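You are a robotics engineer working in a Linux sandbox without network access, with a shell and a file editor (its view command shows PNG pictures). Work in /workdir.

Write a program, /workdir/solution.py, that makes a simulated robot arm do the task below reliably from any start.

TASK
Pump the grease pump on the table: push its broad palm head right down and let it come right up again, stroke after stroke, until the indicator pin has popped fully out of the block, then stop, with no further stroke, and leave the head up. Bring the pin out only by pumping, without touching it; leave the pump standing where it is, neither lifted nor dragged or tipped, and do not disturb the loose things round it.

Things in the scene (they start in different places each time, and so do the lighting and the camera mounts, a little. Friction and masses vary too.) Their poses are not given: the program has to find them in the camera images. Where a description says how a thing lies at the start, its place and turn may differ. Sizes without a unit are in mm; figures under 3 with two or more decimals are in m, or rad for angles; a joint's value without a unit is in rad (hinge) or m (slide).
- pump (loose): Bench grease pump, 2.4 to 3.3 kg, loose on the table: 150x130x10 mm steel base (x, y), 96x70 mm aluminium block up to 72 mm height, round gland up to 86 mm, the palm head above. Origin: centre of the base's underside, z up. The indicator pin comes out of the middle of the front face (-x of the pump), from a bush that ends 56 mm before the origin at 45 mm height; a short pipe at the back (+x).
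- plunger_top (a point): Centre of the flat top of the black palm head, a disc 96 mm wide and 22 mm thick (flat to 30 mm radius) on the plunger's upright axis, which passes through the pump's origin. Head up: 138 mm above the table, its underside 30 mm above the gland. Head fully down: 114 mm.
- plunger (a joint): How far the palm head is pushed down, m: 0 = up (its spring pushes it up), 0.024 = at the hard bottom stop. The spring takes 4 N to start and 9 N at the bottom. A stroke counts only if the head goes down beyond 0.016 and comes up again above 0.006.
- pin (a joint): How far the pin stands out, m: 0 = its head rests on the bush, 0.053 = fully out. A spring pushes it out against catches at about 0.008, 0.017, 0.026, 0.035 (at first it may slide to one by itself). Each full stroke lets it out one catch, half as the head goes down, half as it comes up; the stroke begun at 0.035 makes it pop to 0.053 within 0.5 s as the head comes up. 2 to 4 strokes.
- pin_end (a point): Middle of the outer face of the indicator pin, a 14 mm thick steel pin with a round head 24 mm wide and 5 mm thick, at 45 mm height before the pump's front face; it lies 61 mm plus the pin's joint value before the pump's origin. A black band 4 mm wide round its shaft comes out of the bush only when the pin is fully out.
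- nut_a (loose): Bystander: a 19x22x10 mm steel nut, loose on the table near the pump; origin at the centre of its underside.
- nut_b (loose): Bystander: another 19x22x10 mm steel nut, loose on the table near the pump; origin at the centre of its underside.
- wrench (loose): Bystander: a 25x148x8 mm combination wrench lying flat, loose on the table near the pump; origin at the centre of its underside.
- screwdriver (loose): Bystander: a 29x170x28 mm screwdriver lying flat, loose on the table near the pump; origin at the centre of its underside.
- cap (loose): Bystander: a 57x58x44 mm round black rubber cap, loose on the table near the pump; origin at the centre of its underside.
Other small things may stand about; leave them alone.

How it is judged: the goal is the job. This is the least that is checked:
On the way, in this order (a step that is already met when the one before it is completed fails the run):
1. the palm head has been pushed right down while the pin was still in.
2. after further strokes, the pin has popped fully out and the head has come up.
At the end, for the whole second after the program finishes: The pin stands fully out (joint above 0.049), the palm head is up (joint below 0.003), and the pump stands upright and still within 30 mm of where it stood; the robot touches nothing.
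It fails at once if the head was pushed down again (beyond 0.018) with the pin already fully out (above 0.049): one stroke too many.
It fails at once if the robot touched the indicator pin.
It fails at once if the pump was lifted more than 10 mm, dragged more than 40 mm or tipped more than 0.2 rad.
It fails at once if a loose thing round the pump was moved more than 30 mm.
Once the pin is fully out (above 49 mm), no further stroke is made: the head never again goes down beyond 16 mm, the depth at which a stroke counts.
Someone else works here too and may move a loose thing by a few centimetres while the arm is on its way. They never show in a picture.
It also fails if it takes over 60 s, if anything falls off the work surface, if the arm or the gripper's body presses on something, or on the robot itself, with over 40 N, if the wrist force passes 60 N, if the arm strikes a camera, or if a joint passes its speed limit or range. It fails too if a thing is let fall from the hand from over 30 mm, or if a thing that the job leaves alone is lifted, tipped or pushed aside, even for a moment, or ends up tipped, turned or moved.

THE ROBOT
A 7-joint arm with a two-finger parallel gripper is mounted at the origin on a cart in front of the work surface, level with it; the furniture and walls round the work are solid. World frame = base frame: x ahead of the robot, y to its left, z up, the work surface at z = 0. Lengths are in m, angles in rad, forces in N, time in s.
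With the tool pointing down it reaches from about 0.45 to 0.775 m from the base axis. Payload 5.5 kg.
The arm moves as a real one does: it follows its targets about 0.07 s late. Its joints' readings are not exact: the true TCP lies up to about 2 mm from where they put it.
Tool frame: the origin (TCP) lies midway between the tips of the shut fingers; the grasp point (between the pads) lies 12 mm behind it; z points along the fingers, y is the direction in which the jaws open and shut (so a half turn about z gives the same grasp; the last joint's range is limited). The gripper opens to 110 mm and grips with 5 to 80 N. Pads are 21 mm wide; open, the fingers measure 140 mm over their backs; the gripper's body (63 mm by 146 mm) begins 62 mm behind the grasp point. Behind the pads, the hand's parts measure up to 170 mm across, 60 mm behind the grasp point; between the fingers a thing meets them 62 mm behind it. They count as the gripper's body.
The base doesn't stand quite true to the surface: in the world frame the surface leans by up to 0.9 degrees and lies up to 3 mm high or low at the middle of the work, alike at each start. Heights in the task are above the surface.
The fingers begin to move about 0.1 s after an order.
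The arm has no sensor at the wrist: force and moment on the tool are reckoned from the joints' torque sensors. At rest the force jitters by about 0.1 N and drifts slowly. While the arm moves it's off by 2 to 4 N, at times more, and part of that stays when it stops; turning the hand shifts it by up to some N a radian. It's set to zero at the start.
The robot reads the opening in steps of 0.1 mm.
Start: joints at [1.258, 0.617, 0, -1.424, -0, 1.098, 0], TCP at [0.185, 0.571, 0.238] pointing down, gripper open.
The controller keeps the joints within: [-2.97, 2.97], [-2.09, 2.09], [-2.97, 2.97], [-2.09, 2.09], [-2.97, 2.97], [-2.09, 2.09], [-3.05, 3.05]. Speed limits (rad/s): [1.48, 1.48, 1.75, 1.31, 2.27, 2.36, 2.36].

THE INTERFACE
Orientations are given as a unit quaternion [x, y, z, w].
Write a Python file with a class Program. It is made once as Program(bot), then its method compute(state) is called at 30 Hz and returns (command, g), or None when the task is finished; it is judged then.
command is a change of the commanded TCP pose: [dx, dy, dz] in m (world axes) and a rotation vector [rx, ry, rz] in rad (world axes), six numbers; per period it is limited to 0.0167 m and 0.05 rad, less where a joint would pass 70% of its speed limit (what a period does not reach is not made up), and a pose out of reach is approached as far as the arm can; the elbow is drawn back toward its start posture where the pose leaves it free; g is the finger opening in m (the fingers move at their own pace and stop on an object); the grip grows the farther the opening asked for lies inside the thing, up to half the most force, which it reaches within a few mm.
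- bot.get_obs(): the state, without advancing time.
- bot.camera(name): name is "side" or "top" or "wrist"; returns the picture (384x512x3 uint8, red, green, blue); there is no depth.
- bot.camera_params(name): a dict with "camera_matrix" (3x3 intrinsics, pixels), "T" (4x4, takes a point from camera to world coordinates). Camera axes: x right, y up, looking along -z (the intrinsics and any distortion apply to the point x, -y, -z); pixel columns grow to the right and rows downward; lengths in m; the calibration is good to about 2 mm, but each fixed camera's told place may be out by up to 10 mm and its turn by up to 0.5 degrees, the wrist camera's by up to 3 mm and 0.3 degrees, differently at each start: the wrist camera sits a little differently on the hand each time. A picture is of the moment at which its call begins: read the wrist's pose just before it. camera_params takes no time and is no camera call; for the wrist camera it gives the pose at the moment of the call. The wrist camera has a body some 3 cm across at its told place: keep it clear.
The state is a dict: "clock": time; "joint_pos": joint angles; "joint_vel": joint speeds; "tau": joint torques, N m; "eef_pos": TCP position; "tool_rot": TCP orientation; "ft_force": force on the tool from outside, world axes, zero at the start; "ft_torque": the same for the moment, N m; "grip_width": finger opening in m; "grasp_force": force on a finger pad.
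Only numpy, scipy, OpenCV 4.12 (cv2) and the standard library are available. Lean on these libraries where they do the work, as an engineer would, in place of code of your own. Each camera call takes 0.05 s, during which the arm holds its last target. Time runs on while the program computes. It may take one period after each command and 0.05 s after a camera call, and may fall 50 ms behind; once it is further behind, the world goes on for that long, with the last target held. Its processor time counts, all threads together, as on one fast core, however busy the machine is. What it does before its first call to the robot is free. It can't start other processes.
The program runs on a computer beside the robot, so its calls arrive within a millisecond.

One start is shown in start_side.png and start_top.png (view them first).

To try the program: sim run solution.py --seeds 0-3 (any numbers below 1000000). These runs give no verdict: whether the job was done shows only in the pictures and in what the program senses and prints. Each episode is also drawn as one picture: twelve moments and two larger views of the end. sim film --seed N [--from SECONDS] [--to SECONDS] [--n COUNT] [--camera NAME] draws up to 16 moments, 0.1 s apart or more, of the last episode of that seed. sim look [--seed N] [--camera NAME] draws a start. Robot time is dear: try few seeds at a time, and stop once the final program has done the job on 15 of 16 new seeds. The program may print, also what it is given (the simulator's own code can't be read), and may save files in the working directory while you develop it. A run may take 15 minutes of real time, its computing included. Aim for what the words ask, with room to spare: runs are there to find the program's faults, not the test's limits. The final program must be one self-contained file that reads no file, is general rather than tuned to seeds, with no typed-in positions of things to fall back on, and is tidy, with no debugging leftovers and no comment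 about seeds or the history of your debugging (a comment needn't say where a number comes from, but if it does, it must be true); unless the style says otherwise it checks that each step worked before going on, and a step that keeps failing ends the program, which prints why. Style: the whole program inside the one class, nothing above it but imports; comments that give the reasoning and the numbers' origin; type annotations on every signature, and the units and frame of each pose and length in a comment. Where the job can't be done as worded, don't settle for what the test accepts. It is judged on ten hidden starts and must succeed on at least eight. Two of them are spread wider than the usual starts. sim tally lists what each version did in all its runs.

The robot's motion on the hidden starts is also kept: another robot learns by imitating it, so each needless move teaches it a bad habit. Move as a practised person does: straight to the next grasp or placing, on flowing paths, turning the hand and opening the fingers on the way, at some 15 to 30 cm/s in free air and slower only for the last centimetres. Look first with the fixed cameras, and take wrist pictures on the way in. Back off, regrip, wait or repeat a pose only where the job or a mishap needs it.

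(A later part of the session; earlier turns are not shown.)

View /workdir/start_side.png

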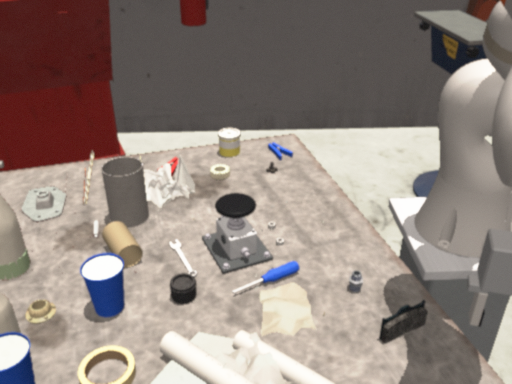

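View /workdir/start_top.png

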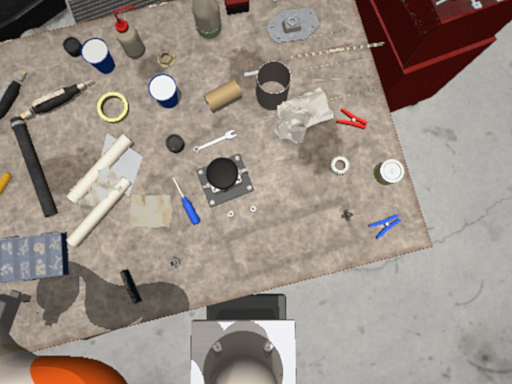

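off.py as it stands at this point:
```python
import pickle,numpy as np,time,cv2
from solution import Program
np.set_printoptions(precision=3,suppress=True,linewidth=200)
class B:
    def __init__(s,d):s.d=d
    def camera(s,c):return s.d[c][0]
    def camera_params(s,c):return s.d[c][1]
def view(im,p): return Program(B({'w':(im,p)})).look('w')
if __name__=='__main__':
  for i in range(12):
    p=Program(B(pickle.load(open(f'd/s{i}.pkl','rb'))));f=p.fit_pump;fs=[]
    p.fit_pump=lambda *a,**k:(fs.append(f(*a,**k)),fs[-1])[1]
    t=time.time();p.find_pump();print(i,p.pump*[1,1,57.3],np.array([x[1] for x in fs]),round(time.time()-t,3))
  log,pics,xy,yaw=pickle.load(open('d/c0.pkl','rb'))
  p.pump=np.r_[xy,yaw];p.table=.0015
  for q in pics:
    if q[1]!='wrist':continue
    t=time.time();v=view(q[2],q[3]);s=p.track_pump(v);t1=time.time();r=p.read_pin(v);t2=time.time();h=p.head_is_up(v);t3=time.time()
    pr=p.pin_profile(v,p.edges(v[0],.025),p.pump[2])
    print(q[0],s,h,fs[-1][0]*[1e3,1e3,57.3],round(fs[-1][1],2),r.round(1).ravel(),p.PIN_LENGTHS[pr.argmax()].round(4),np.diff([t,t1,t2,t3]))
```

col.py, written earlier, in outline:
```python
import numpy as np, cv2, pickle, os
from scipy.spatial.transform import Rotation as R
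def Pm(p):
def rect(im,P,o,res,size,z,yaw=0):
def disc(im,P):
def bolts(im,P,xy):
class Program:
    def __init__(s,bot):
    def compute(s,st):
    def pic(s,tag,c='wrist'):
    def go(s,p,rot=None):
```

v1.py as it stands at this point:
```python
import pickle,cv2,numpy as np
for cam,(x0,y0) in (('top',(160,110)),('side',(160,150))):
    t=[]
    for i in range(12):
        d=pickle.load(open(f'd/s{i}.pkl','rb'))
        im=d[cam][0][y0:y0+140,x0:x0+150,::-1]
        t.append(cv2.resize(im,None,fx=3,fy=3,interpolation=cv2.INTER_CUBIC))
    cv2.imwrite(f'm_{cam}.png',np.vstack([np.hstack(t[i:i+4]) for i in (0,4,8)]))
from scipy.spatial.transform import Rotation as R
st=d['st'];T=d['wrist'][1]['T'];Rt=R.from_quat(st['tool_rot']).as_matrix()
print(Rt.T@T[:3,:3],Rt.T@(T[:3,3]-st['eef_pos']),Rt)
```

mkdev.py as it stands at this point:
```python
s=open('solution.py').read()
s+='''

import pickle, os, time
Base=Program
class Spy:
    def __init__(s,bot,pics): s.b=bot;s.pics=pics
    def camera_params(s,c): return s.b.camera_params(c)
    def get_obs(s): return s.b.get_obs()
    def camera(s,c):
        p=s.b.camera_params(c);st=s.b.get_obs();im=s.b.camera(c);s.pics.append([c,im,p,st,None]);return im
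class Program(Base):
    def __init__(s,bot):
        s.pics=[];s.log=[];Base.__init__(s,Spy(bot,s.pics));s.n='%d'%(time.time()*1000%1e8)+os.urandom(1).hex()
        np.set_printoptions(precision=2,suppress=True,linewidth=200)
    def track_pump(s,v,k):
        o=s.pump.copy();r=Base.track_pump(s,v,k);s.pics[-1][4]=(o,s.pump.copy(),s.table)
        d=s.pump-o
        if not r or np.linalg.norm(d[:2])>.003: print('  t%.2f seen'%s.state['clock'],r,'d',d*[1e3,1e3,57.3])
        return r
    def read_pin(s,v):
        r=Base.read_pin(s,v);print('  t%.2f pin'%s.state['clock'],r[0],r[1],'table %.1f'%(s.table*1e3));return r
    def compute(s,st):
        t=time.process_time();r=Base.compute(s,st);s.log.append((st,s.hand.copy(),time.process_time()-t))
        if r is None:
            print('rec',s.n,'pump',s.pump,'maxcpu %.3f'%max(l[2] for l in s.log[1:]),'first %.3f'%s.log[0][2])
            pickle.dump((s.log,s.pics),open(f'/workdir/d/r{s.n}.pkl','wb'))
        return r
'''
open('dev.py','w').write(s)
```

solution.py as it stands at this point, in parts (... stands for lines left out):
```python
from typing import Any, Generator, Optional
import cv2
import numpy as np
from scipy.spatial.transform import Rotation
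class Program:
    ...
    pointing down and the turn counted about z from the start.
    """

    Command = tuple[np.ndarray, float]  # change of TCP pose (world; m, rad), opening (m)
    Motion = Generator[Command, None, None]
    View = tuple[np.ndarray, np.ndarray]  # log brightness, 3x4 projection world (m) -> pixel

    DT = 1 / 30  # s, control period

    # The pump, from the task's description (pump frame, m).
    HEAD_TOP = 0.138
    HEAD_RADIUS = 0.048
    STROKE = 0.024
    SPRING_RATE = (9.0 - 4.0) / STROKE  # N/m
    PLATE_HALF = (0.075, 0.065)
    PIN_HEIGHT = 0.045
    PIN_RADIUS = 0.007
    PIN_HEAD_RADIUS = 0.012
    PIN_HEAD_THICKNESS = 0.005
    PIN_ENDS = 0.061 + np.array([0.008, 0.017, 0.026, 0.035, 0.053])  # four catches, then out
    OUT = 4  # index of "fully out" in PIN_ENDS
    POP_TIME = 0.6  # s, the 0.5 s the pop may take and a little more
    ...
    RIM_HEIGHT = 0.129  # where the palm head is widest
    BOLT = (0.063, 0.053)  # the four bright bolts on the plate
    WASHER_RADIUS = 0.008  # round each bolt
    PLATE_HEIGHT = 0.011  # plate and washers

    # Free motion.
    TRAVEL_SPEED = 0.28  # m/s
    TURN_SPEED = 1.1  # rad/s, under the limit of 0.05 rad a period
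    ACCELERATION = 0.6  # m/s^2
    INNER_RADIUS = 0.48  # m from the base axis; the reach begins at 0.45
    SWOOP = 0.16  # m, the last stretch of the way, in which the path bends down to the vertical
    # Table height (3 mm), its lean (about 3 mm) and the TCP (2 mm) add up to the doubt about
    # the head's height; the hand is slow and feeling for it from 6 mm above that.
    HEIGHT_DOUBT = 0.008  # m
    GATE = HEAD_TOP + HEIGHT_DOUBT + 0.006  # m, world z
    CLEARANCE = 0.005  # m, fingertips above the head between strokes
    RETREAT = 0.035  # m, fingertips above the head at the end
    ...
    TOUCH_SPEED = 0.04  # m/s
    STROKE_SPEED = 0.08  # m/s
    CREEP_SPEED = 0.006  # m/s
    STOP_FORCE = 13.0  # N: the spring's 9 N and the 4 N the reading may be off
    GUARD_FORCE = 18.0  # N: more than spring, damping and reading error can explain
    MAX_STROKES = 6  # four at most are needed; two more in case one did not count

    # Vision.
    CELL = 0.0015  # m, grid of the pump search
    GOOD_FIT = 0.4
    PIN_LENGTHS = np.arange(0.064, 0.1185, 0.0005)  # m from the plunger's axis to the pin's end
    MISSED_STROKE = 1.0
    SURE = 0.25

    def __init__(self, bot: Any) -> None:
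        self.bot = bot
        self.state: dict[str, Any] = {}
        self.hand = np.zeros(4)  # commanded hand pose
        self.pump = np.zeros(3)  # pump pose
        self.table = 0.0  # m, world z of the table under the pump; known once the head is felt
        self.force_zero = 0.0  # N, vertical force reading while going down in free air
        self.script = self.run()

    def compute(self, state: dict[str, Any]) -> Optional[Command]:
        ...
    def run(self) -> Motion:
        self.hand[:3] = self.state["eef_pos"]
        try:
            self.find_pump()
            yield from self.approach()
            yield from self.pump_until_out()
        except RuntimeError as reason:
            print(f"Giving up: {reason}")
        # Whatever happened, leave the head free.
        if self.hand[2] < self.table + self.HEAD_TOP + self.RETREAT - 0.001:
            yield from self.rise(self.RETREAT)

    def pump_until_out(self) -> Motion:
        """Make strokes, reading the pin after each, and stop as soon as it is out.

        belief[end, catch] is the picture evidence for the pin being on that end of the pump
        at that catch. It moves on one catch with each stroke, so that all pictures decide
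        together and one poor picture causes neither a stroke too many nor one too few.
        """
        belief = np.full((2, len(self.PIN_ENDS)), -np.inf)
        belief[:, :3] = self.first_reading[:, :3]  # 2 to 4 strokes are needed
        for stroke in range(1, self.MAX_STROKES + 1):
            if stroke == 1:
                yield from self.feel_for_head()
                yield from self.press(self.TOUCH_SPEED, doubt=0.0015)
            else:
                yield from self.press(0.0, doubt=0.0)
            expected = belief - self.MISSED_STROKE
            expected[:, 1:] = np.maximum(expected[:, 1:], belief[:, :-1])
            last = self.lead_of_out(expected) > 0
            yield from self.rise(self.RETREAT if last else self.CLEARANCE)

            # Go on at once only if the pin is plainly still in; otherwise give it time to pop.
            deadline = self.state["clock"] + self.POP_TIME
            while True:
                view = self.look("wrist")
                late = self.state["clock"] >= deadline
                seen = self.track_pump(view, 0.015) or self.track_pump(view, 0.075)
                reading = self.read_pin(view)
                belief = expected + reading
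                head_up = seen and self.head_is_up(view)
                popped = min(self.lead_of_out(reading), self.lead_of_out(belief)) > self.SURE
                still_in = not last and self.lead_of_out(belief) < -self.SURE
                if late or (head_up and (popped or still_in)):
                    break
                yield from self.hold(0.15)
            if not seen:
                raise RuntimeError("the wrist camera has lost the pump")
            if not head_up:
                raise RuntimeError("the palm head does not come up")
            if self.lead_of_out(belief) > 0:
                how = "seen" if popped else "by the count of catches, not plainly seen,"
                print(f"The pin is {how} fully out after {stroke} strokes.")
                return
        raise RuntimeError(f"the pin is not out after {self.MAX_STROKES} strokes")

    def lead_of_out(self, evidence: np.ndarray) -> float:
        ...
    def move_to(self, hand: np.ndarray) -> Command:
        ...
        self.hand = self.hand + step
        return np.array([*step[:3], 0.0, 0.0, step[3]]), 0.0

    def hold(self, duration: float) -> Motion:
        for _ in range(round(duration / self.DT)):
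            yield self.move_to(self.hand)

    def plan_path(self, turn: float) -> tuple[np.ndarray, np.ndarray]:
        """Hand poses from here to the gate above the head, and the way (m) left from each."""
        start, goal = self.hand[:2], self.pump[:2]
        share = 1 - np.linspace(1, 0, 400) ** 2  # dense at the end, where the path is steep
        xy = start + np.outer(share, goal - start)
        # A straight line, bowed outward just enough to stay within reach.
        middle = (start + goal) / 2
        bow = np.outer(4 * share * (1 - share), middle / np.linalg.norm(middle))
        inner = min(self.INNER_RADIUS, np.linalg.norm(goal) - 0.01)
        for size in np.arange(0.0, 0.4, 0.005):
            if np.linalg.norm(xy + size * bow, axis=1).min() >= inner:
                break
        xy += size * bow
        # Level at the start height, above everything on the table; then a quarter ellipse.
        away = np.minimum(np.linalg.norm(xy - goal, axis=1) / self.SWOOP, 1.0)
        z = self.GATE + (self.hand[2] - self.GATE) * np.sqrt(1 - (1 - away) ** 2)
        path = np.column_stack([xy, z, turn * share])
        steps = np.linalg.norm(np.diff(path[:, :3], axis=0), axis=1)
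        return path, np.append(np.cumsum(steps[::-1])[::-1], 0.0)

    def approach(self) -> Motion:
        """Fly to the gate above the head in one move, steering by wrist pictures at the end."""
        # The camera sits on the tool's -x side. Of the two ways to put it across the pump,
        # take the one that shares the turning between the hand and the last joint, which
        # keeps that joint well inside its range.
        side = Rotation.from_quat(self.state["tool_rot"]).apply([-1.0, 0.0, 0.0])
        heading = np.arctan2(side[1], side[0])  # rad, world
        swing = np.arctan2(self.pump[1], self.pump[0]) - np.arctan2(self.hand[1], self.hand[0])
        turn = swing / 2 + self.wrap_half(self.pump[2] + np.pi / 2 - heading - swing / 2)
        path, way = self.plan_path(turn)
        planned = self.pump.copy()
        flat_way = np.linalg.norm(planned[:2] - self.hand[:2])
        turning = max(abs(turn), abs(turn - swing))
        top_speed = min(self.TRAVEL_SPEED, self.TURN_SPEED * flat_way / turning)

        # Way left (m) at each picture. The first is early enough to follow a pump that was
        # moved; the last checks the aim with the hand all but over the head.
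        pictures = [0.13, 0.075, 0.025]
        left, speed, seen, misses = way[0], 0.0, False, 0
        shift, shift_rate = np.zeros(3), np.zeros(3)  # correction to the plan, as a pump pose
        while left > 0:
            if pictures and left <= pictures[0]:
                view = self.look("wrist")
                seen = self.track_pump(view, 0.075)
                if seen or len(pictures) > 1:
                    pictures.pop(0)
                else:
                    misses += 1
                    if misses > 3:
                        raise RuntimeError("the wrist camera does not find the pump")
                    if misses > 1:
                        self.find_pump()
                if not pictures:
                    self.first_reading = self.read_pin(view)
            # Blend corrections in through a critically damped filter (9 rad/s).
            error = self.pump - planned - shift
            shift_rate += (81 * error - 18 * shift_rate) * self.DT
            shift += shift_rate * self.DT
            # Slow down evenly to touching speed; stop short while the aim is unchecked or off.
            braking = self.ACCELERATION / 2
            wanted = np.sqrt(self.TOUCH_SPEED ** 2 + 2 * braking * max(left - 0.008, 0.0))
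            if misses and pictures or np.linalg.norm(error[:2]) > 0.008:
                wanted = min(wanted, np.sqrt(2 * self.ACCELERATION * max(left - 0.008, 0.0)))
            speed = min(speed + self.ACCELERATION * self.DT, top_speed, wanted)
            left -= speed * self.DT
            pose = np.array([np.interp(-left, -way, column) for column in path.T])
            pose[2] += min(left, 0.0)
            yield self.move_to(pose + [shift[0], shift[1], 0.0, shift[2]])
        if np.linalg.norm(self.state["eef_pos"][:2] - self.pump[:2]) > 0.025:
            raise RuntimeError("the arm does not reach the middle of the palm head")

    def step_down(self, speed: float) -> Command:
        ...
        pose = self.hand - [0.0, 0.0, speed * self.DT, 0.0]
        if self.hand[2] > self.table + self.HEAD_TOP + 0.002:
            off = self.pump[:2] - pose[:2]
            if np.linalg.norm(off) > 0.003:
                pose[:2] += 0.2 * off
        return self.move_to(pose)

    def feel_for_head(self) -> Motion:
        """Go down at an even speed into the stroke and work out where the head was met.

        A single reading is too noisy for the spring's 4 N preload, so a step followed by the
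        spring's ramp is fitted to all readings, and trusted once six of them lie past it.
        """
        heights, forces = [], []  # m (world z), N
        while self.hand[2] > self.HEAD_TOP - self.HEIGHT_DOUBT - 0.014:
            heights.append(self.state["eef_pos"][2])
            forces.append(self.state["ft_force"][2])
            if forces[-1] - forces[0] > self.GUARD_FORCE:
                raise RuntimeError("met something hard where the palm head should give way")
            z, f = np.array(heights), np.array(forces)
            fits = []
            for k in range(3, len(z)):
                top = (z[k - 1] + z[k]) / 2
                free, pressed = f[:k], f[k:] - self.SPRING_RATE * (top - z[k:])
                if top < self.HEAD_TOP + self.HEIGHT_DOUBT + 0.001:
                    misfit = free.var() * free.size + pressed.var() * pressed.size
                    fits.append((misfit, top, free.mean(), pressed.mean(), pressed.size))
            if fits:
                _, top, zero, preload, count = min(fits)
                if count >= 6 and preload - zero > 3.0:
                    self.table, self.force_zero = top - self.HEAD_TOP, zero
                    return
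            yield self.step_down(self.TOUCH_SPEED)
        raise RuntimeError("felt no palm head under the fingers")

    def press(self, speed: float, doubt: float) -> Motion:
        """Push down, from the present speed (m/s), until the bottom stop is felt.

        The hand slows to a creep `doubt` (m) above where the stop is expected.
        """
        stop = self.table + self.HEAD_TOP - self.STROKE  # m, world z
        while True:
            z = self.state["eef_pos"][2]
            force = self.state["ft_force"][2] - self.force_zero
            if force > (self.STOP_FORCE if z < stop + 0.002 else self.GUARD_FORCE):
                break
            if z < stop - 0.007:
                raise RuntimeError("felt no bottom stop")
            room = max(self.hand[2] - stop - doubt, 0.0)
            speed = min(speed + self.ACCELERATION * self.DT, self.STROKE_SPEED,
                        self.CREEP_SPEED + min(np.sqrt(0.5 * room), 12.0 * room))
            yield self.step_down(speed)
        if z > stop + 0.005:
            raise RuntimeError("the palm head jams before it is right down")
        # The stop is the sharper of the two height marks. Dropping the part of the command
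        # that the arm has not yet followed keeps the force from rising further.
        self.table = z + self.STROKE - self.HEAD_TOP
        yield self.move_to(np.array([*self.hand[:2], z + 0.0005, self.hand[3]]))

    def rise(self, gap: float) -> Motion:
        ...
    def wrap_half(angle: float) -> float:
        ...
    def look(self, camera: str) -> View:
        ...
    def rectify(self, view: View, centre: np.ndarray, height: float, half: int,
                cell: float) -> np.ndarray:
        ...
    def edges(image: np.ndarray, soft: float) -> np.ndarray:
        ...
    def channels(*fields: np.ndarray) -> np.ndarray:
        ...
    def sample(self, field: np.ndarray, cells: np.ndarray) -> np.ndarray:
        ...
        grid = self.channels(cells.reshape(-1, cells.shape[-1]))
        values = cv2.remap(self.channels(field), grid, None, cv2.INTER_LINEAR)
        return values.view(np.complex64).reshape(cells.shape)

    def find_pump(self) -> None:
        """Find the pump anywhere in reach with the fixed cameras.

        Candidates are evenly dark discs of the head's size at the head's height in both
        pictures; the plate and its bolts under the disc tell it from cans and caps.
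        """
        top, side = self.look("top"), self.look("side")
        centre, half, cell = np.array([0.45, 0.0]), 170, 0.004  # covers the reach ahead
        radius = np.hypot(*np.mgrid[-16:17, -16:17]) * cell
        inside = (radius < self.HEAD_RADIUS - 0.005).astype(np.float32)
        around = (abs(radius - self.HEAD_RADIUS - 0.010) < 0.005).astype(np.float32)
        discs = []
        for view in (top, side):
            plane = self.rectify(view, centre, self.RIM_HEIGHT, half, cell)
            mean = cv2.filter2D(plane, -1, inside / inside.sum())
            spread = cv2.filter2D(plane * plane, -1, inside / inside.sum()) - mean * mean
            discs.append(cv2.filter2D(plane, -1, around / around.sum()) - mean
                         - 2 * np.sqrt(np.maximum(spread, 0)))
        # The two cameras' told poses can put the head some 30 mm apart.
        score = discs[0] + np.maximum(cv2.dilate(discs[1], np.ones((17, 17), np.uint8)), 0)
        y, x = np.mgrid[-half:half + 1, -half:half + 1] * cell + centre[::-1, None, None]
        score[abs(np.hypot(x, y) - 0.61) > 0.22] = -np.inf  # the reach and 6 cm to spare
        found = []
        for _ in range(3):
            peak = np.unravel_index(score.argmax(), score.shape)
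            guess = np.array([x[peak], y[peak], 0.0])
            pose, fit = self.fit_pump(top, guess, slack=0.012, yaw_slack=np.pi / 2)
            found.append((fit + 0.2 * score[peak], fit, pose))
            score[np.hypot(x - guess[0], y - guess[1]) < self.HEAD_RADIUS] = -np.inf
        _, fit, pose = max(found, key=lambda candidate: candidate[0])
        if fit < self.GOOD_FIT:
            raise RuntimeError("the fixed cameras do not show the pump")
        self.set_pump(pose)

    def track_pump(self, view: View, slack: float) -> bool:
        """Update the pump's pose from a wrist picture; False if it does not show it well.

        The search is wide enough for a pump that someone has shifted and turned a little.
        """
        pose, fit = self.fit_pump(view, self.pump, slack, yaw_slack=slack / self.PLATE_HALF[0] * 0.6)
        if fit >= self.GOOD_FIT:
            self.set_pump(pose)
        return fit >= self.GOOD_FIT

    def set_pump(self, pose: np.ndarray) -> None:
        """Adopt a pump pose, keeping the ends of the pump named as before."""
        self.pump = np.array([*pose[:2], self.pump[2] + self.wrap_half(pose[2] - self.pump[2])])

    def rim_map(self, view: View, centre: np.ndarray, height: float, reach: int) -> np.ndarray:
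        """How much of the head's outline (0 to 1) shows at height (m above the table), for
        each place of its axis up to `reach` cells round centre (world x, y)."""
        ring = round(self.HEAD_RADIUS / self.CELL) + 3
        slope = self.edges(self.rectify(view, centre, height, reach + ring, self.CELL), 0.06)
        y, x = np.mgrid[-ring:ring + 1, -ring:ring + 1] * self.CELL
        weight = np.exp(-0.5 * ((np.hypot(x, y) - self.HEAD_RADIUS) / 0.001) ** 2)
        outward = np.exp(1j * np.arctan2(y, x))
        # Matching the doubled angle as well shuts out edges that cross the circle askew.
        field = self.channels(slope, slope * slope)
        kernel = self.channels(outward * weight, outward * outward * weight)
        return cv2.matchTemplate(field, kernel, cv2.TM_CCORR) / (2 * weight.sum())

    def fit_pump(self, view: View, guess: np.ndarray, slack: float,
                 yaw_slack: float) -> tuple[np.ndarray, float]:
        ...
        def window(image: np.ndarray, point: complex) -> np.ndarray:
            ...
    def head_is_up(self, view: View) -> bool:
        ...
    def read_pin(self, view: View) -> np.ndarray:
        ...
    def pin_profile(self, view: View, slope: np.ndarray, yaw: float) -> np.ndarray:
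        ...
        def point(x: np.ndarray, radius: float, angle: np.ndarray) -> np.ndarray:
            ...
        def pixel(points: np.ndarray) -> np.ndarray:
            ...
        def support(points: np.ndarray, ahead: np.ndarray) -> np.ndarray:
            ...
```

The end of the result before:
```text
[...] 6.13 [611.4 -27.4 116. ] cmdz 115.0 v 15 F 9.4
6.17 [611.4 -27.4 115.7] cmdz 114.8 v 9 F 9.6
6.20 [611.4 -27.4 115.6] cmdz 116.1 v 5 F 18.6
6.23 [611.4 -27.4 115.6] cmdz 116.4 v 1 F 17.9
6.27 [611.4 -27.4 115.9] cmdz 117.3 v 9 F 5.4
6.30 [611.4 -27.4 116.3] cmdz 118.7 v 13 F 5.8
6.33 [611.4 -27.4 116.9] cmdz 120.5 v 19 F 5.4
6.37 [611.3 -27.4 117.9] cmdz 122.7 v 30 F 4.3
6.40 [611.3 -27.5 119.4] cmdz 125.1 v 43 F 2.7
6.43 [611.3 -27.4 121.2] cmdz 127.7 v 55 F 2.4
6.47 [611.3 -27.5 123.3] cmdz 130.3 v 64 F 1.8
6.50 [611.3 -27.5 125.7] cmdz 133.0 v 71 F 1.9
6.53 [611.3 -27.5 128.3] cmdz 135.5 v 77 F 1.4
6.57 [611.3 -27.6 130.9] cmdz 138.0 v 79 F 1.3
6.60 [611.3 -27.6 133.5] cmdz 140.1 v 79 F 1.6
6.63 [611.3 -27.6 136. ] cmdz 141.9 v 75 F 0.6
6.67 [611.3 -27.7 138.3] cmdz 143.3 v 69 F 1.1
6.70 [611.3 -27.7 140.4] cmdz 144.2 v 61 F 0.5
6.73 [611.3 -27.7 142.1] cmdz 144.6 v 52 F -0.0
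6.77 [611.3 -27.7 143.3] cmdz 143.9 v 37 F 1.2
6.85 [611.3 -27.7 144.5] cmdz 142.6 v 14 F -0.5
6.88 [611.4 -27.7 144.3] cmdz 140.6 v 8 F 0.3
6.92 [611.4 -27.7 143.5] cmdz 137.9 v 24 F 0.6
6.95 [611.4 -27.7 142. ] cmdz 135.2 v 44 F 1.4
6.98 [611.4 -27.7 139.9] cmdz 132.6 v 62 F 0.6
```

```bash
cd /workdir; mkdir -p lk; time (for s in $(seq 100 179); do f=$(sim look --seed $s --camera top | sed 's/picture: //'); mv $f lk/t$s.png; done)
cat > scan.py <<'E'
from off import *
from col import rect,Pm
d=pickle.load(open('d/s0.pkl','rb'));res=[]
for s in range(100,180):
    im=cv2.imread(f'lk/t{s}.png')[:,:,::-1].copy()
    p=Program(B({'top':(im,d['top'][1]),'side':(im,d['top'][1])}));f=p.fit_pump;fs=[]
    p.fit_pump=lambda *a,**k:(fs.append(f(*a,**k)),fs[-1])[1]
    try:p.find_pump()
    except Exception as e:print(s,e)
    res.append((s,p.pump,sorted([x[1] for x in fs]),im))
P=np.array([r[1] for r in res]);print(P.min(0),P.max(0),min(r[2][2] for r in res),max(r[2][1] for r in res))
print(sorted([(round(np.hypot(*r[1][:2]),3),r[0]) for r in res])[::8])
print(sorted([(round(r[1][1],3),r[0]) for r in res])[::8])
res.sort(key=lambda r:np.hypot(r[1][0]-.75,r[1][1]+.22));t=[]
for s,p,f,im in res[:20]:
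    a=rect(im,Pm(d['top'][1]),p[:2]-.18,.001,(360,360),.045)[::-1,:,::-1].copy();cv2.putText(a,str(s),(5,25),0,.8,(0,255,255),2);t.append(a)
cv2.imwrite('m.png',np.vstack([np.hstack(t[i:i+5]) for i in range(0,20,5)]))
E
python3 scan.py
```

View /workdir/m.png

```text
119 the fixed cameras do not show the pump
[ 0.    -0.253 -1.571] [0.679 0.232 1.517] 0.2528906738089019 0.3322795043110922
[(np.float64(0.0), 119), (np.float64(0.496), 144), (np.float64(0.528), 103), (np.float64(0.55), 159), (np.float64(0.558), 148), (np.float64(0.576), 143), (np.float64(0.59), 151), (np.float64(0.606), 118), (np.float64(0.619), 149), (np.float64(0.644), 160)]
[(np.float64(-0.253), 117), (np.float64(-0.146), 156), (np.float64(-0.096), 122), (np.float64(-0.062), 100), (np.float64(-0.022), 175), (np.float64(0.002), 138), (np.float64(0.019), 108), (np.float64(0.037), 137), (np.float64(0.053), 134), (np.float64(0.118), 179)]

real	6m5.383s
user	0m4.480s
sys	0m1.235s
```

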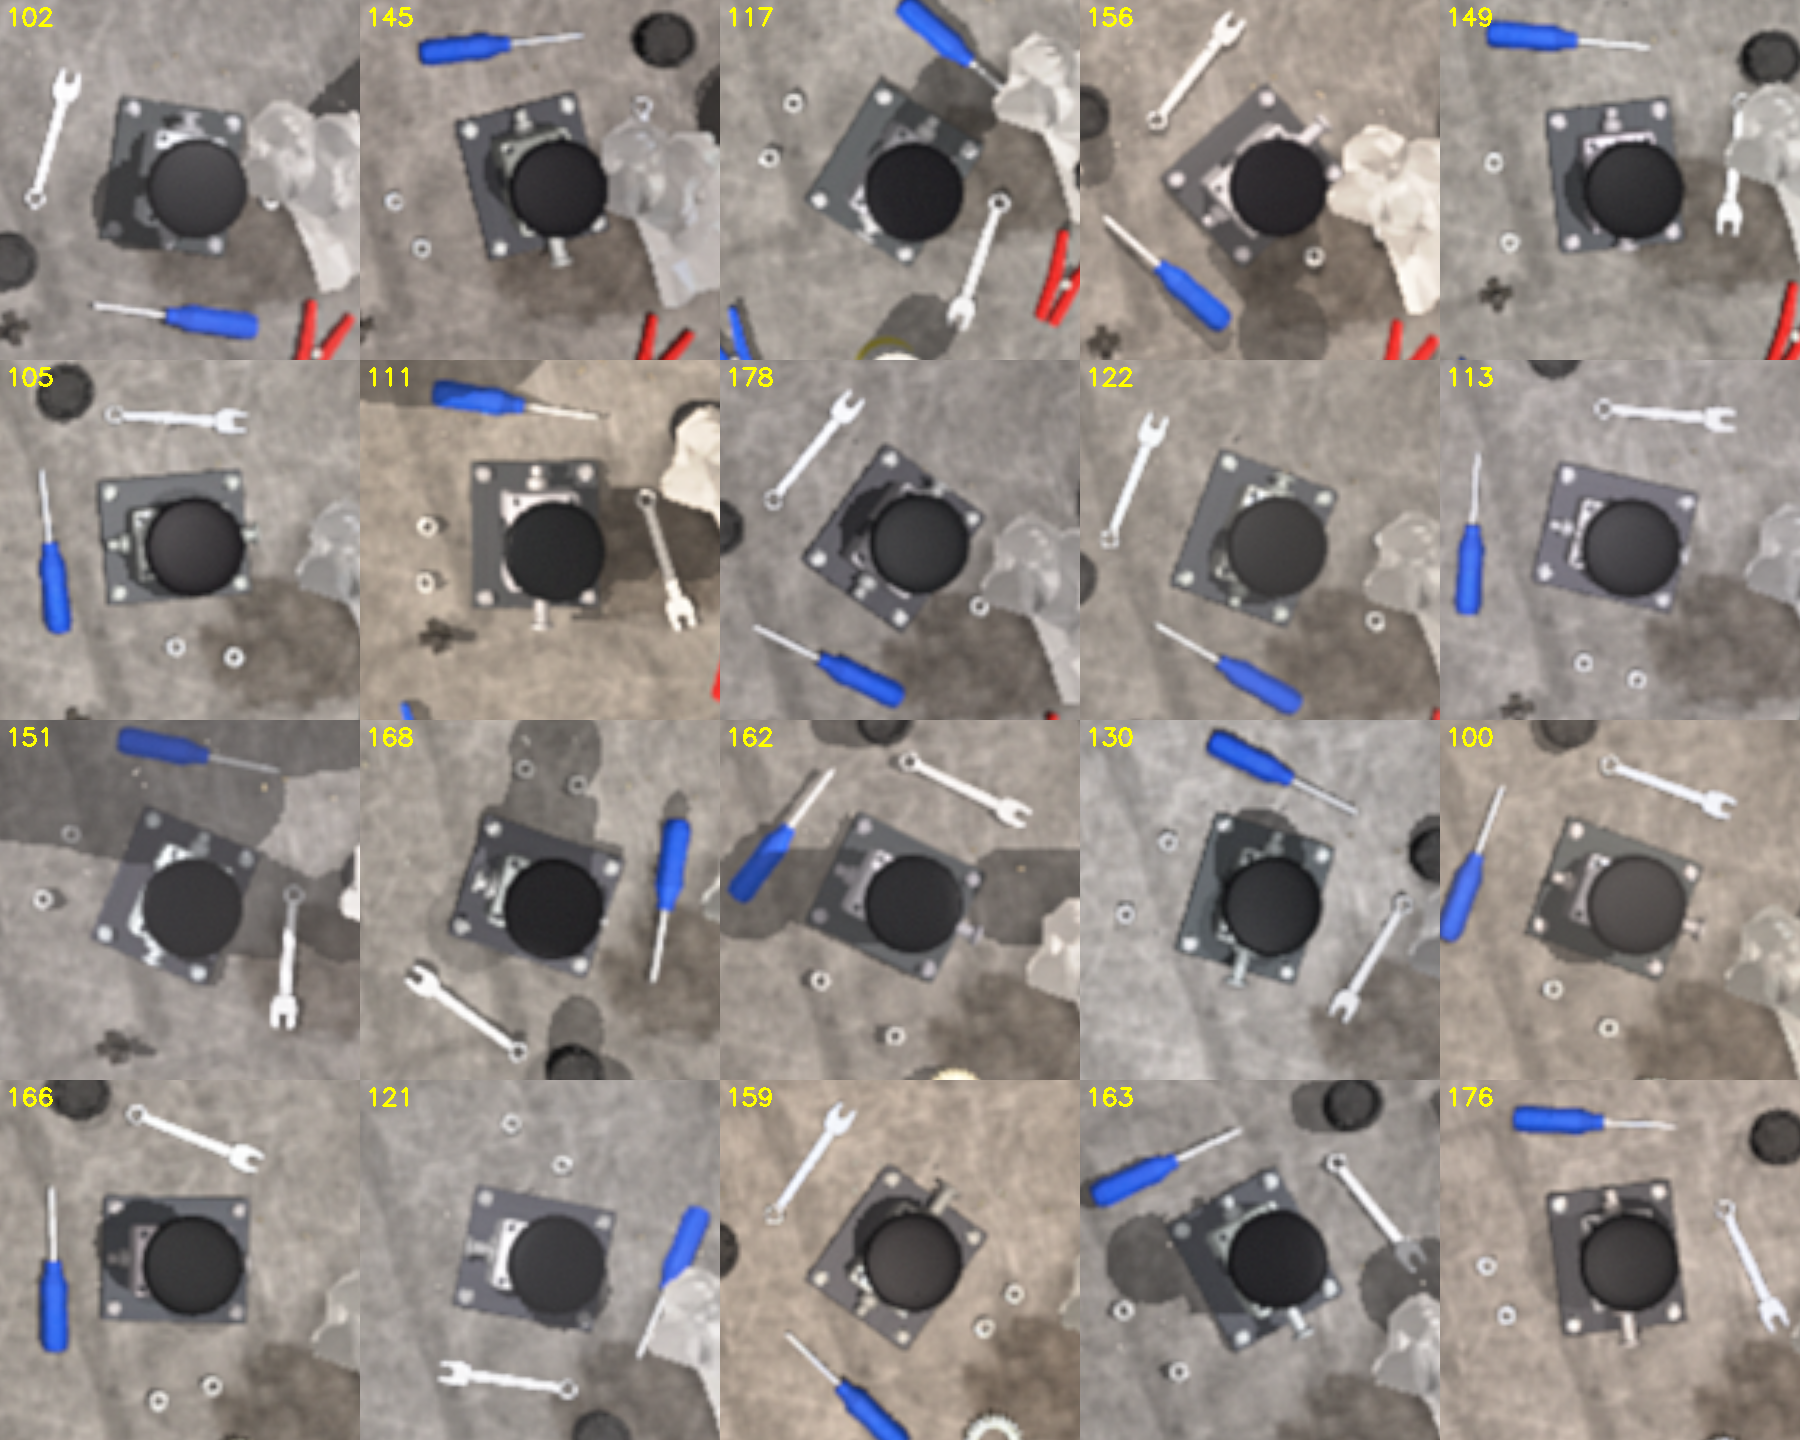

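View /workdir/lk/t119.png

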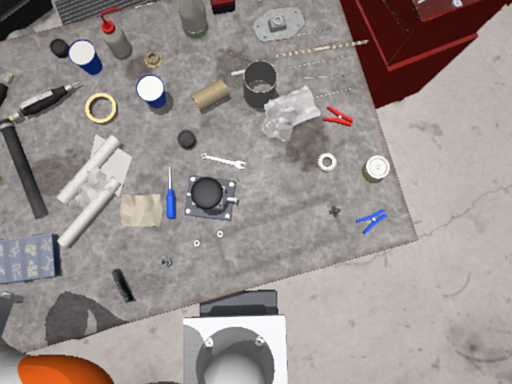

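```bash
cd /workdir; python3 - <<'E'
s=open('solution.py').read()
def rep(a,b):
    global s
    assert s.count(a)==1,a
    s=s.replace(a,b)
a=s.index("        Candidates are evenly");b=s.index("        y, x = np.mgrid[-half")
s=s[:a]+'''        Candidates are dark circles of the head's size at the head's height in both pictures;
        the plate and its bolts under the circle tell the pump from cans and caps.
        """
        top, side = self.look("top"), self.look("side")
        centre, half, cell = np.array([0.35, 0.0]), 165, 0.003  # world m; covers the reach ahead
        rims = [self.rim_map(view, centre, self.RIM_HEIGHT, half, cell) for view in (top, side)]
        # The two cameras' told poses can put the head some 30 mm apart.
        score = rims[0] + 0.5 * cv2.dilate(rims[1], np.ones((21, 21)))
'''+s[b:]
rep("def rim_map(self, view: View, centre: np.ndarray, height: float, reach: int) -> np.ndarray:","def rim_map(self, view: View, centre: np.ndarray, height: float, reach: int,\n                cell: float = CELL) -> np.ndarray:")
rep("up to `reach` cells round","up to `reach` cells (m) round")
rep("round(self.HEAD_RADIUS / self.CELL) + 3","round(self.HEAD_RADIUS / cell) + 3")
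rep("reach + ring, self.CELL)","reach + ring, cell)")
rep("-ring:ring + 1] * self.CELL","-ring:ring + 1] * cell")
rep("np.exp(-0.5 * ((np.hypot(x, y) - self.HEAD_RADIUS) / 0.001) ** 2)","np.exp(-((np.hypot(x, y) - self.HEAD_RADIUS) / cell) ** 2)")
rep("found.append((fit + 0.2 * score[peak], fit, pose))","found.append((fit, pose))")
rep("_, fit, pose = max(","fit, pose = max(")
open('solution.py','w').write(s)
E
cat > sc2.py <<'E'
from off import *
def test(n,d):
    p=Program(B(d));f=p.fit_pump;fs=[];rm=p.rim_map;rs=[]
    p.fit_pump=lambda *a,**k:(fs.append(f(*a,**k)),fs[-1])[1]
    p.rim_map=lambda *a,**k:(rs.append(rm(*a,**k)),rs[-1])[1]
    t=time.process_time();p.find_pump();t=time.process_time()-t
    u,v=np.round((p.pump[:2]-[.35,0])/.003+165).astype(int)
    o=[]
    for r in rs[:2]:
        r=r.copy();a=r[v-10:v+11,u-10:u+11].max();r[max(v-16,0):v+17,u-16:u+17]=0;o+=[a,r.max()]
    return [n,*p.pump[:2],*[x[1] for x in fs],*o,t]
print(np.array([test(i,pickle.load(open(f'd/s{i}.pkl','rb'))) for i in range(12)]))
d=pickle.load(open('d/s0.pkl','rb'));R=[]
for s in range(100,180):
    im=cv2.imread(f'lk/t{s}.png')[:,:,::-1].copy()
    R.append(test(s,{'top':(im,d['top'][1]),'side':(im*0,d['top'][1])}))
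R=np.array(R);print(R.min(0),R.max(0),sep='\n');print(R[R[:,3].argsort()[:4]]);print(R[R[:,2].argsort()[-4:]]);print(R[np.hypot(R[:,1],R[:,2]).argsort()[[0,1,-2,-1]]])
E
python3 sc2.py
```

```text
[[ 0.     0.638 -0.034  0.815  0.153  0.191  0.873  0.48   0.876  0.39   0.202]
 [ 1.     0.561  0.     0.818  0.22   0.252  0.862  0.487  0.934  0.367  0.185]
 [ 2.     0.537 -0.234  0.844  0.258  0.234  0.738  0.409  0.912  0.401  0.198]
 [ 3.     0.59  -0.222  0.773  0.185  0.216  0.835  0.597  0.924  0.385  0.207]
 [ 4.     0.608 -0.029  0.863  0.164  0.261  0.758  0.489  0.921  0.416  0.194]
 [ 5.     0.653 -0.138  0.695  0.161  0.142  0.767  0.549  0.945  0.392  0.217]
 [ 6.     0.602 -0.063  0.827  0.233  0.258  0.789  0.479  0.892  0.406  0.203]
 [ 7.     0.57  -0.06   0.858  0.205  0.237  0.821  0.519  0.894  0.363  0.195]
 [ 8.     0.582 -0.13   0.797  0.171  0.296  0.813  0.366  0.854  0.317  0.184]
 [ 9.     0.495  0.132  0.806  0.196  0.229  0.79   0.505  0.864  0.383  0.195]
 [10.     0.566 -0.024  0.824  0.225  0.216  0.844  0.595  0.918  0.423  0.195]
 [11.     0.562 -0.164  0.799  0.218  0.186  0.793  0.413  0.832  0.478  0.158]]
[100.      0.426  -0.253   0.651   0.137   0.129   0.715   0.317   0.      0.      0.155]
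[179.      0.678   0.232   0.879   0.336   0.367   0.884   0.639   0.      0.      0.221]
[[126.      0.628   0.232   0.651   0.272   0.15    0.854   0.576   0.      0.      0.2  ]
 [121.      0.592  -0.057   0.703   0.267   0.271   0.76    0.422   0.      0.      0.202]
 [122.      0.618  -0.096   0.731   0.248   0.136   0.756   0.551   0.      0.      0.189]
 [140.      0.678   0.084   0.732   0.257   0.255   0.858   0.429   0.      0.      0.193]]
[[174.      0.517   0.135   0.763   0.256   0.281   0.785   0.576   0.      0.      0.209]
 [110.      0.451   0.138   0.809   0.206   0.143   0.784   0.438   0.      0.      0.212]
 [116.      0.569   0.161   0.758   0.241   0.129   0.836   0.49    0.      0.      0.205]
 [126.      0.628   0.232   0.651   0.272   0.15    0.854   0.576   0.      0.      0.2  ]]
[[152.      0.432  -0.106   0.837   0.256   0.243   0.811   0.482   0.      0.      0.19 ]
 [136.      0.426  -0.129   0.774   0.222   0.141   0.726   0.445   0.      0.      0.216]
 [102.      0.666  -0.178   0.742   0.282   0.145   0.743   0.566   0.      0.      0.195]
 [145.      0.675  -0.14    0.781   0.227   0.249   0.747   0.473   0.      0.      0.184]]
```

```bash
cd /workdir; python3 - <<'E'
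s=open('solution.py').read()
def rep(a,b):
    global s
    assert s.count(a)==1,a
    s=s.replace(a,b)
a=s.index("        path, way = self.plan_path(turn)");b=s.index("    def feel_for_head")
s=s[:a]+'''        planned = self.aim()
        path, way = self.plan_path(planned[:2], turn)
        turning = max(abs(turn), abs(turn - swing), 0.1)  # rad, of the hand or the last joint
        top_speed = min(self.TRAVEL_SPEED,
                        self.TURN_SPEED * np.linalg.norm(planned[:2] - self.hand[:2]) / turning)

        # Way left (m) at each picture: when the pump has just come into view, in time to follow
        # it if it was moved, and with the hand all but over the head, to check the aim.
        pictures = [0.10, 0.03]
        left, speed, misses, due = way[0], 0.0, 0, False
        shift, shift_rate = np.zeros(3), np.zeros(3)  # correction to the plan, as a pump pose
        while left > 0:
            if due:
                view = self.look("wrist")
                left -= speed * self.CAMERA_TIME
                if self.track_pump(view, self.MOVED) or len(pictures) > 1:
                    pictures.pop(0)
                else:
                    misses += 1
                    if misses > 2:
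                        raise RuntimeError("the wrist camera does not find the pump")
                    self.find_head_from_side()
                if not pictures:
                    self.first_reading = self.read_pin(view)
            # Blend corrections in through a critically damped filter (9 rad/s).
            error = self.aim() - planned - shift
            shift_rate += (81 * error - 18 * shift_rate) * self.DT
            shift += shift_rate * self.DT
            on_aim = np.linalg.norm(error[:2]) < 0.008
            # Brake gently to touching speed, or to a stop while the aim is off or unchecked,
            # a centimetre before the gate: the arm then passes it at an even speed.
            final = self.TOUCH_SPEED if on_aim and not (misses and pictures) else 0.0
            wanted = np.sqrt(final ** 2 + self.ACCELERATION * max(left - 0.01, 0.0))
            speed = min(speed + self.ACCELERATION * self.DT, top_speed, wanted)
            left -= speed * self.DT
            due = bool(pictures) and left <= pictures[0] and (on_aim or not misses)
            # The target stands still during a picture. Leading by half of that time before it,
            # and making up the rest after it, keeps the arm flowing.
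            at = left - (speed * self.CAMERA_TIME / 2 if due else 0.0)
            pose = np.array([np.interp(-at, -way, column) for column in path.T])
            yield self.move_to(pose + [shift[0], shift[1], min(at, 0.0), shift[2]])
        if np.linalg.norm(self.state["eef_pos"][:2] - self.pump[:2]) > self.FLAT_RADIUS:
            raise RuntimeError("the arm does not reach the flat of the palm head")

    def step_down(self, speed: float) -> Command:
        """One period's descent at speed (m/s); while clear of the head, centre on it."""
        pose = self.hand - [0.0, 0.0, speed * self.DT, 0.0]
        off = self.aim()[:2] - self.state["eef_pos"][:2]
        if pose[2] > self.table + self.HEAD_TOP + 0.002 and np.linalg.norm(off) > 0.004:
            pose[:2] += 0.15 * off
        return self.move_to(pose)

'''+s[b:]
rep('''    def plan_path(self, turn: float) -> tuple[np.ndarray, np.ndarray]:
        """Hand poses from here to the gate above the head, and the way (m) left from each."""
        start, goal = self.hand[:2], self.pump[:2]
''','''    def aim(self) -> np.ndarray:
        """The pump pose with x, y at the spot to press: the middle of the head, or up to 20 mm
        farther out on its flat if the pump stands at the inner end of the reach."""
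        distance = np.linalg.norm(self.pump[:2])
        outward = np.clip(self.NEAREST - distance, 0.0, 0.02)
        return np.array([*self.pump[:2] * (1 + outward / distance), self.pump[2]])

    def plan_path(self, goal: np.ndarray, turn: float) -> tuple[np.ndarray, np.ndarray]:
        """Hand poses from here to the gate above goal (world x, y), turning by turn (rad) on
        the way, and the way (m) left from each of them."""
        start = self.hand[:2]
''')
rep("    INNER_RADIUS = 0.48  # m from the base axis; the reach begins at 0.45\n","    INNER_RADIUS = 0.48  # m from the base axis in passing; the reach begins at about 0.45\n    NEAREST = 0.44  # m from the base axis in pressing\n")
rep("    DT = 1 / 30  # s, control period\n","    DT = 1 / 30  # s, control period\n    CAMERA_TIME = 0.05  # s, for which a picture holds the arm's target\n")
rep("    HEAD_RADIUS = 0.048\n","    HEAD_RADIUS = 0.048\n    FLAT_RADIUS = 0.030\n")
rep("self.track_pump(view, 0.015) or self.track_pump(view, 0.075)","self.track_pump(view, 0.015) or self.track_pump(view, self.MOVED)")
rep("doubt=0.0015","doubt=0.001")
rep('''    GOOD_FIT = 0.4
''','''    MOVED = 0.075  # m, how far someone may have shifted the pump, camera errors included
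    # In pictures the pump fits by 0.5 (wrist camera, half hidden) to 0.85, clutter by 0.2 to 0.35.
    GOOD_FIT = 0.4
''')
rep('''    MISSED_STROKE = 1.0
    SURE = 0.25
''','''    # In units of read_pin's evidence, where a plainly seen pin leads by about 1.
    MISSED_STROKE = 1.0  # it takes a plain picture to believe that a full stroke did not count
    SURE = 0.25  # a smaller lead is worth waiting for another picture
''')
rep('''        self.script =''','''        self.first_reading = np.zeros((2, len(self.PIN_ENDS)))  # of the pin, before any stroke
        self.script =''')
rep('''            print(f"Giving up: {reason}")
        # Whatever happened, leave the head free.
        if self.hand[2] < self.table + self.HEAD_TOP + self.RETREAT - 0.001:
''','''            print(f"Giving up: {reason}.")
            yield self.ease_off()
        # Whatever happened, leave the head free.
        if self.hand[2] < self.table + self.HEAD_TOP + self.RETREAT - 0.002:
''')
rep('''        # The stop is the sharper of the two height marks. Dropping the part of the command
        # that the arm has not yet followed keeps the force from rising further.
        self.table = z + self.STROKE - self.HEAD_TOP
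        yield self.move_to(np.array([*self.hand[:2], z + 0.0005, self.hand[3]]))
''','''        self.table = z + self.STROKE - self.HEAD_TOP  # the stop is a sharper mark than the touch
        yield self.ease_off()

    def ease_off(self) -> Command:
        """Take back the descent that the arm has not yet followed, so the force rises no more."""
        z = max(self.hand[2], self.state["eef_pos"][2] + 0.0005)
        return self.move_to(np.array([*self.hand[:2], z, self.hand[3]]))
''')
rep('''    def track_pump(''','''    def find_head_from_side(self) -> None:
        """Place the pump roughly by the side camera, which sees the head under the hand."""
        reach = round(1.5 * self.MOVED / self.CELL)
        rim = self.rim_map(self.look("side"), self.pump, self.RIM_HEIGHT, reach)
        _, fit, _, peak = cv2.minMaxLoc(rim)
        if fit >= self.GOOD_FIT:
            self.pump[:2] += (np.array(peak) - reach) * self.CELL

    def track_pump(''')
rep('''        The search is wide enough for a pump that someone has shifted and turned a little.
''','''        The search reaches slack (m) each way, and a turn that moves the plate's ends 0.6 as far.
''')
rep("slack, yaw_slack=slack / self.PLATE_HALF[0] * 0.6","slack, 0.6 * slack / self.PLATE_HALF[0]")
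open('solution.py','w').write(s)
s=open('mkdev.py').read()
s=s.replace("    def read_pin(s,v):","""    def fit_pump(s,*a,**k):
        r=Base.fit_pump(s,*a,**k);s.fits=getattr(s,'fits',[])+[round(r[1],2)];return r
    def find_head_from_side(s):
        o=s.pump.copy();Base.find_head_from_side(s);print('  side',(s.pump-o)*1e3)
    def find_pump(s):
        Base.find_pump(s);s.pump+=INJ
    def read_pin(s,v):""").replace("'first %.3f'%s.log[0][2]","s.fits").replace("open('dev.py','w').write(s)","import sys\nopen('dev.py','w').write(s+'INJ=np.array(%s)\\n'%(sys.argv[1] if len(sys.argv)>1 else '[0,0,0.]'))")
open('mkdev.py','w').write(s)
E
rm d/r*; python3 mkdev.py; sim run dev.py --seeds 102,145,156,162,136,126,119
```

```text
seed 102: ran (11.27 s)
  peaks (forces smoothed over 0.04 s; joint_speed as a share of its limit): {'wrist_N': 17.22, 'joint_speed': 0.44}
  printed:
      t3.27 seen True d [-9.3  -4.5  -0.92]
      t3.65 pin [ 0.17 -0.03 -0.49 -0.59 -0.69] [ 0.08  0.11 -0.21 -0.48 -0.07] table 0.0
      t5.93 pin [-0.33  0.56 -0.01 -0.44 -0.6 ] [ 0.11  0.06 -0.4  -0.6   0.1 ] table -0.7
      t7.18 pin [-0.63 -0.29  0.76  0.32 -0.37] [ 0.16  0.09 -0.41 -0.63  0.02] table -0.6
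      t8.43 pin [-0.76 -0.71 -0.32  1.05 -0.11] [ 0.12  0.05 -0.46 -0.58  0.09] table -0.6
      t9.92 pin [-0.31 -0.74 -0.63 -0.44  1.32] [ 0.12 -0.15 -0.21 -0.49 -0.11] table -0.6
    The pin is seen fully out after 4 strokes.
    rec 16101576f8 pump [ 0.64 -0.18  1.4 ] maxcpu 0.072 [0.72, 0.28, 0.21, 0.66, 0.65, 0.52, 0.51, 0.52, 0.57]
seed 145: ran (8.66 s, 0.06 s of it while the program computed)
  peaks (forces smoothed over 0.04 s; joint_speed as a share of its limit): {'wrist_N': 15.57, 'joint_speed': 0.43}
  printed:
      t3.26 seen True d [ 5.1 -5.4  0. ]
      t3.64 pin [ 0.05  0.22  0.79 -0.02 -0.68] [-0.58  0.21 -0.36 -0.48 -0.11] table 0.0
      t5.83 pin [ 0.17  0.11 -0.45  0.69 -0.31] [-0.24 -0.12 -0.28 -0.09 -0.15] table -0.5
      t7.31 pin [ 0.22 -0.05 -0.8  -0.88  1.2 ] [-0.23 -0.1  -0.34 -0.   -0.24] table -0.5
    The pin is seen fully out after 2 strokes.
    rec 1610088598 pump [ 0.65 -0.17 -1.3 ] maxcpu 0.077 [0.8, 0.26, 0.22, 0.67, 0.64, 0.5, 0.53]
seed 156: ran (8.72 s, 0.05 s of it while the program computed)
  peaks (forces smoothed over 0.04 s; joint_speed as a share of its limit): {'wrist_N': 15.88, 'joint_speed': 0.39}
  printed:
      t3.28 seen True d [-0.6  12.9   0.92]
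      t3.67 seen True d [-1.8   2.7  -1.38]
      t3.67 pin [-0.6  -0.29  1.23  0.15 -0.4 ] [ 0.22  0.13 -0.13 -0.47 -0.4 ] table 0.0
      t5.88 seen True d [-4.5   0.6   3.21]
      t5.88 pin [-0.41 -0.56 -0.62  0.14 -0.3 ] [ 0.17  0.08 -0.25 -0.55 -0.28] table -0.5
      t7.37 seen True d [ 3.3  -0.6  -2.75]
      t7.37 pin [-0.36 -0.89 -0.88 -0.66  1.24] [ 0.16 -0.07 -0.16 -0.38 -0.36] table -0.4
    The pin is seen fully out after 2 strokes.
    rec 1610088474 pump [ 0.63 -0.16  0.73] maxcpu 0.074 [0.78, 0.19, 0.25, 0.64, 0.62, 0.51, 0.51]
seed 162: ran (8.36 s, 0.06 s of it while the program computed)
  peaks (forces smoothed over 0.04 s; joint_speed as a share of its limit): {'wrist_N': 18.02, 'joint_speed': 0.37}
  printed:
      t2.92 seen True d [ 8.7  -0.6  -0.46]
      t3.31 pin [ 0.   -0.01  0.72  0.08 -0.74] [-0.42  0.08 -0.35 -0.36 -0.15] table 0.0
      t5.53 pin [ 0.02 -0.18 -0.01  0.7  -0.68] [-0.32 -0.19 -0.35 -0.43 -0.56] table 0.4
      t7.01 pin [ 0.   -0.4  -0.73 -0.51  1.19] [-0.32 -0.02 -0.43 -0.31 -0.3 ] table 0.4
    The pin is seen fully out after 2 strokes.
    rec 16100881d7 pump [ 0.57 -0.1  -0.44] maxcpu 0.066 [0.76, 0.24, 0.27, 0.41, 0.61, 0.5, 0.55]
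seed 136: ran (9.62 s)
  peaks (forces smoothed over 0.04 s; joint_speed as a share of its limit): {'wrist_N': 23.77, 'joint_speed': 0.46}
  printed:
      t2.97 seen True d [-5.4 -8.4  0. ]
      t3.35 pin [-0.53  0.28 -0.42 -0.06 -0.55] [ 0.    0.26  0.08 -0.29 -0.67] table 0.0
      t5.57 pin [-0.1   0.14 -0.23 -0.71 -0.37] [ 0.18 -0.06  0.47 -0.21 -0.74] table -0.6
      t6.82 pin [-0.06  0.17 -0.29 -0.69 -0.37] [ 0.22  0.04 -0.27  0.62 -0.48] table -0.7
      t8.27 pin [-0.21  0.13 -0.09 -0.67 -0.38] [ 0.16 -0.22 -0.61 -0.65  1.  ] table -0.6
    The pin is seen fully out after 3 strokes.
    rec 16120420d0 pump [ 0.41 -0.15  0.97] maxcpu 0.076 [0.75, 0.19, 0.21, 0.66, 0.65, 0.56, 0.55, 0.65]
seed 126: ran (9.95 s, 0.05 s of it while the program computed)
  peaks (forces smoothed over 0.04 s; joint_speed as a share of its limit): {'wrist_N': 17.25, 'joint_speed': 0.31}
  printed:
      t2.57 pin [ 0.16  0.14 -0.24 -0.69  0.1 ] [ 0.51  0.08 -0.72 -0.65 -0.69] table 0.0
      t4.58 pin [ 0.09  0.02 -0.23 -0.42 -0.05] [-0.17  0.59 -0.04 -0.61 -0.55] table 5.1
      t5.87 pin [ 0.07  0.02 -0.26 -0.38 -0.11] [-0.65 -0.39  0.91  0.38 -0.32] table 5.1
      t7.12 pin [ 0.07 -0.03 -0.28 -0.32  0.01] [-0.74 -0.58 -0.18  1.25  0.02] table 5.1
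      t8.60 pin [ 0.07 -0.21 -0.25 -0.61  0.17] [-0.46 -1.12 -0.63 -0.29  1.38] table 5.1
    The pin is seen fully out after 4 strokes.
    rec 1612032742 pump [ 0.6   0.2  -1.07] maxcpu 0.064 [0.71, 0.29, 0.24, 0.69, 0.6, 0.54, 0.53, 0.53, 0.55]
seed 119: ran (7.58 s, 0.05 s of it while the program computed)
  peaks (forces smoothed over 0.04 s; joint_speed as a share of its limit): {'wrist_N': 18.27, 'joint_speed': 0.36}
  printed:
      t2.32 seen True d [ -5.1 -12.    0. ]
      t2.70 pin [-0.41  0.18 -0.29 -0.23  0.16] [ 0.11  0.3   0.73 -0.26 -0.7 ] table 0.0
      t4.75 pin [-0.2  -0.16 -0.44  0.01 -0.29] [ 0.18  0.18 -0.43  0.48 -0.14] table 3.0
      t6.23 pin [-0.01  0.05 -0.36  0.01 -0.01] [ 0.26  0.05 -0.57 -0.83  0.84] table 2.9
    The pin is seen fully out after 2 strokes.
    rec 161262867d pump [0.52 0.07 1.41] maxcpu 0.064 [0.77, 0.24, 0.23, 0.59, 0.62, 0.55, 0.56]
seed 102 drawn, picture: /workdir/pics/film_27_102.png
seed 119 drawn, picture: /workdir/pics/film_27_119.png
seed 126 drawn, picture: /workdir/pics/film_27_126.png
seed 136 drawn, picture: /workdir/pics/film_27_136.png
seed 145 drawn, picture: /workdir/pics/film_27_145.png
seed 156 drawn, picture: /workdir/pics/film_27_156.png
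seed 162 drawn, picture: /workdir/pics/film_27_162.png
7 run
```

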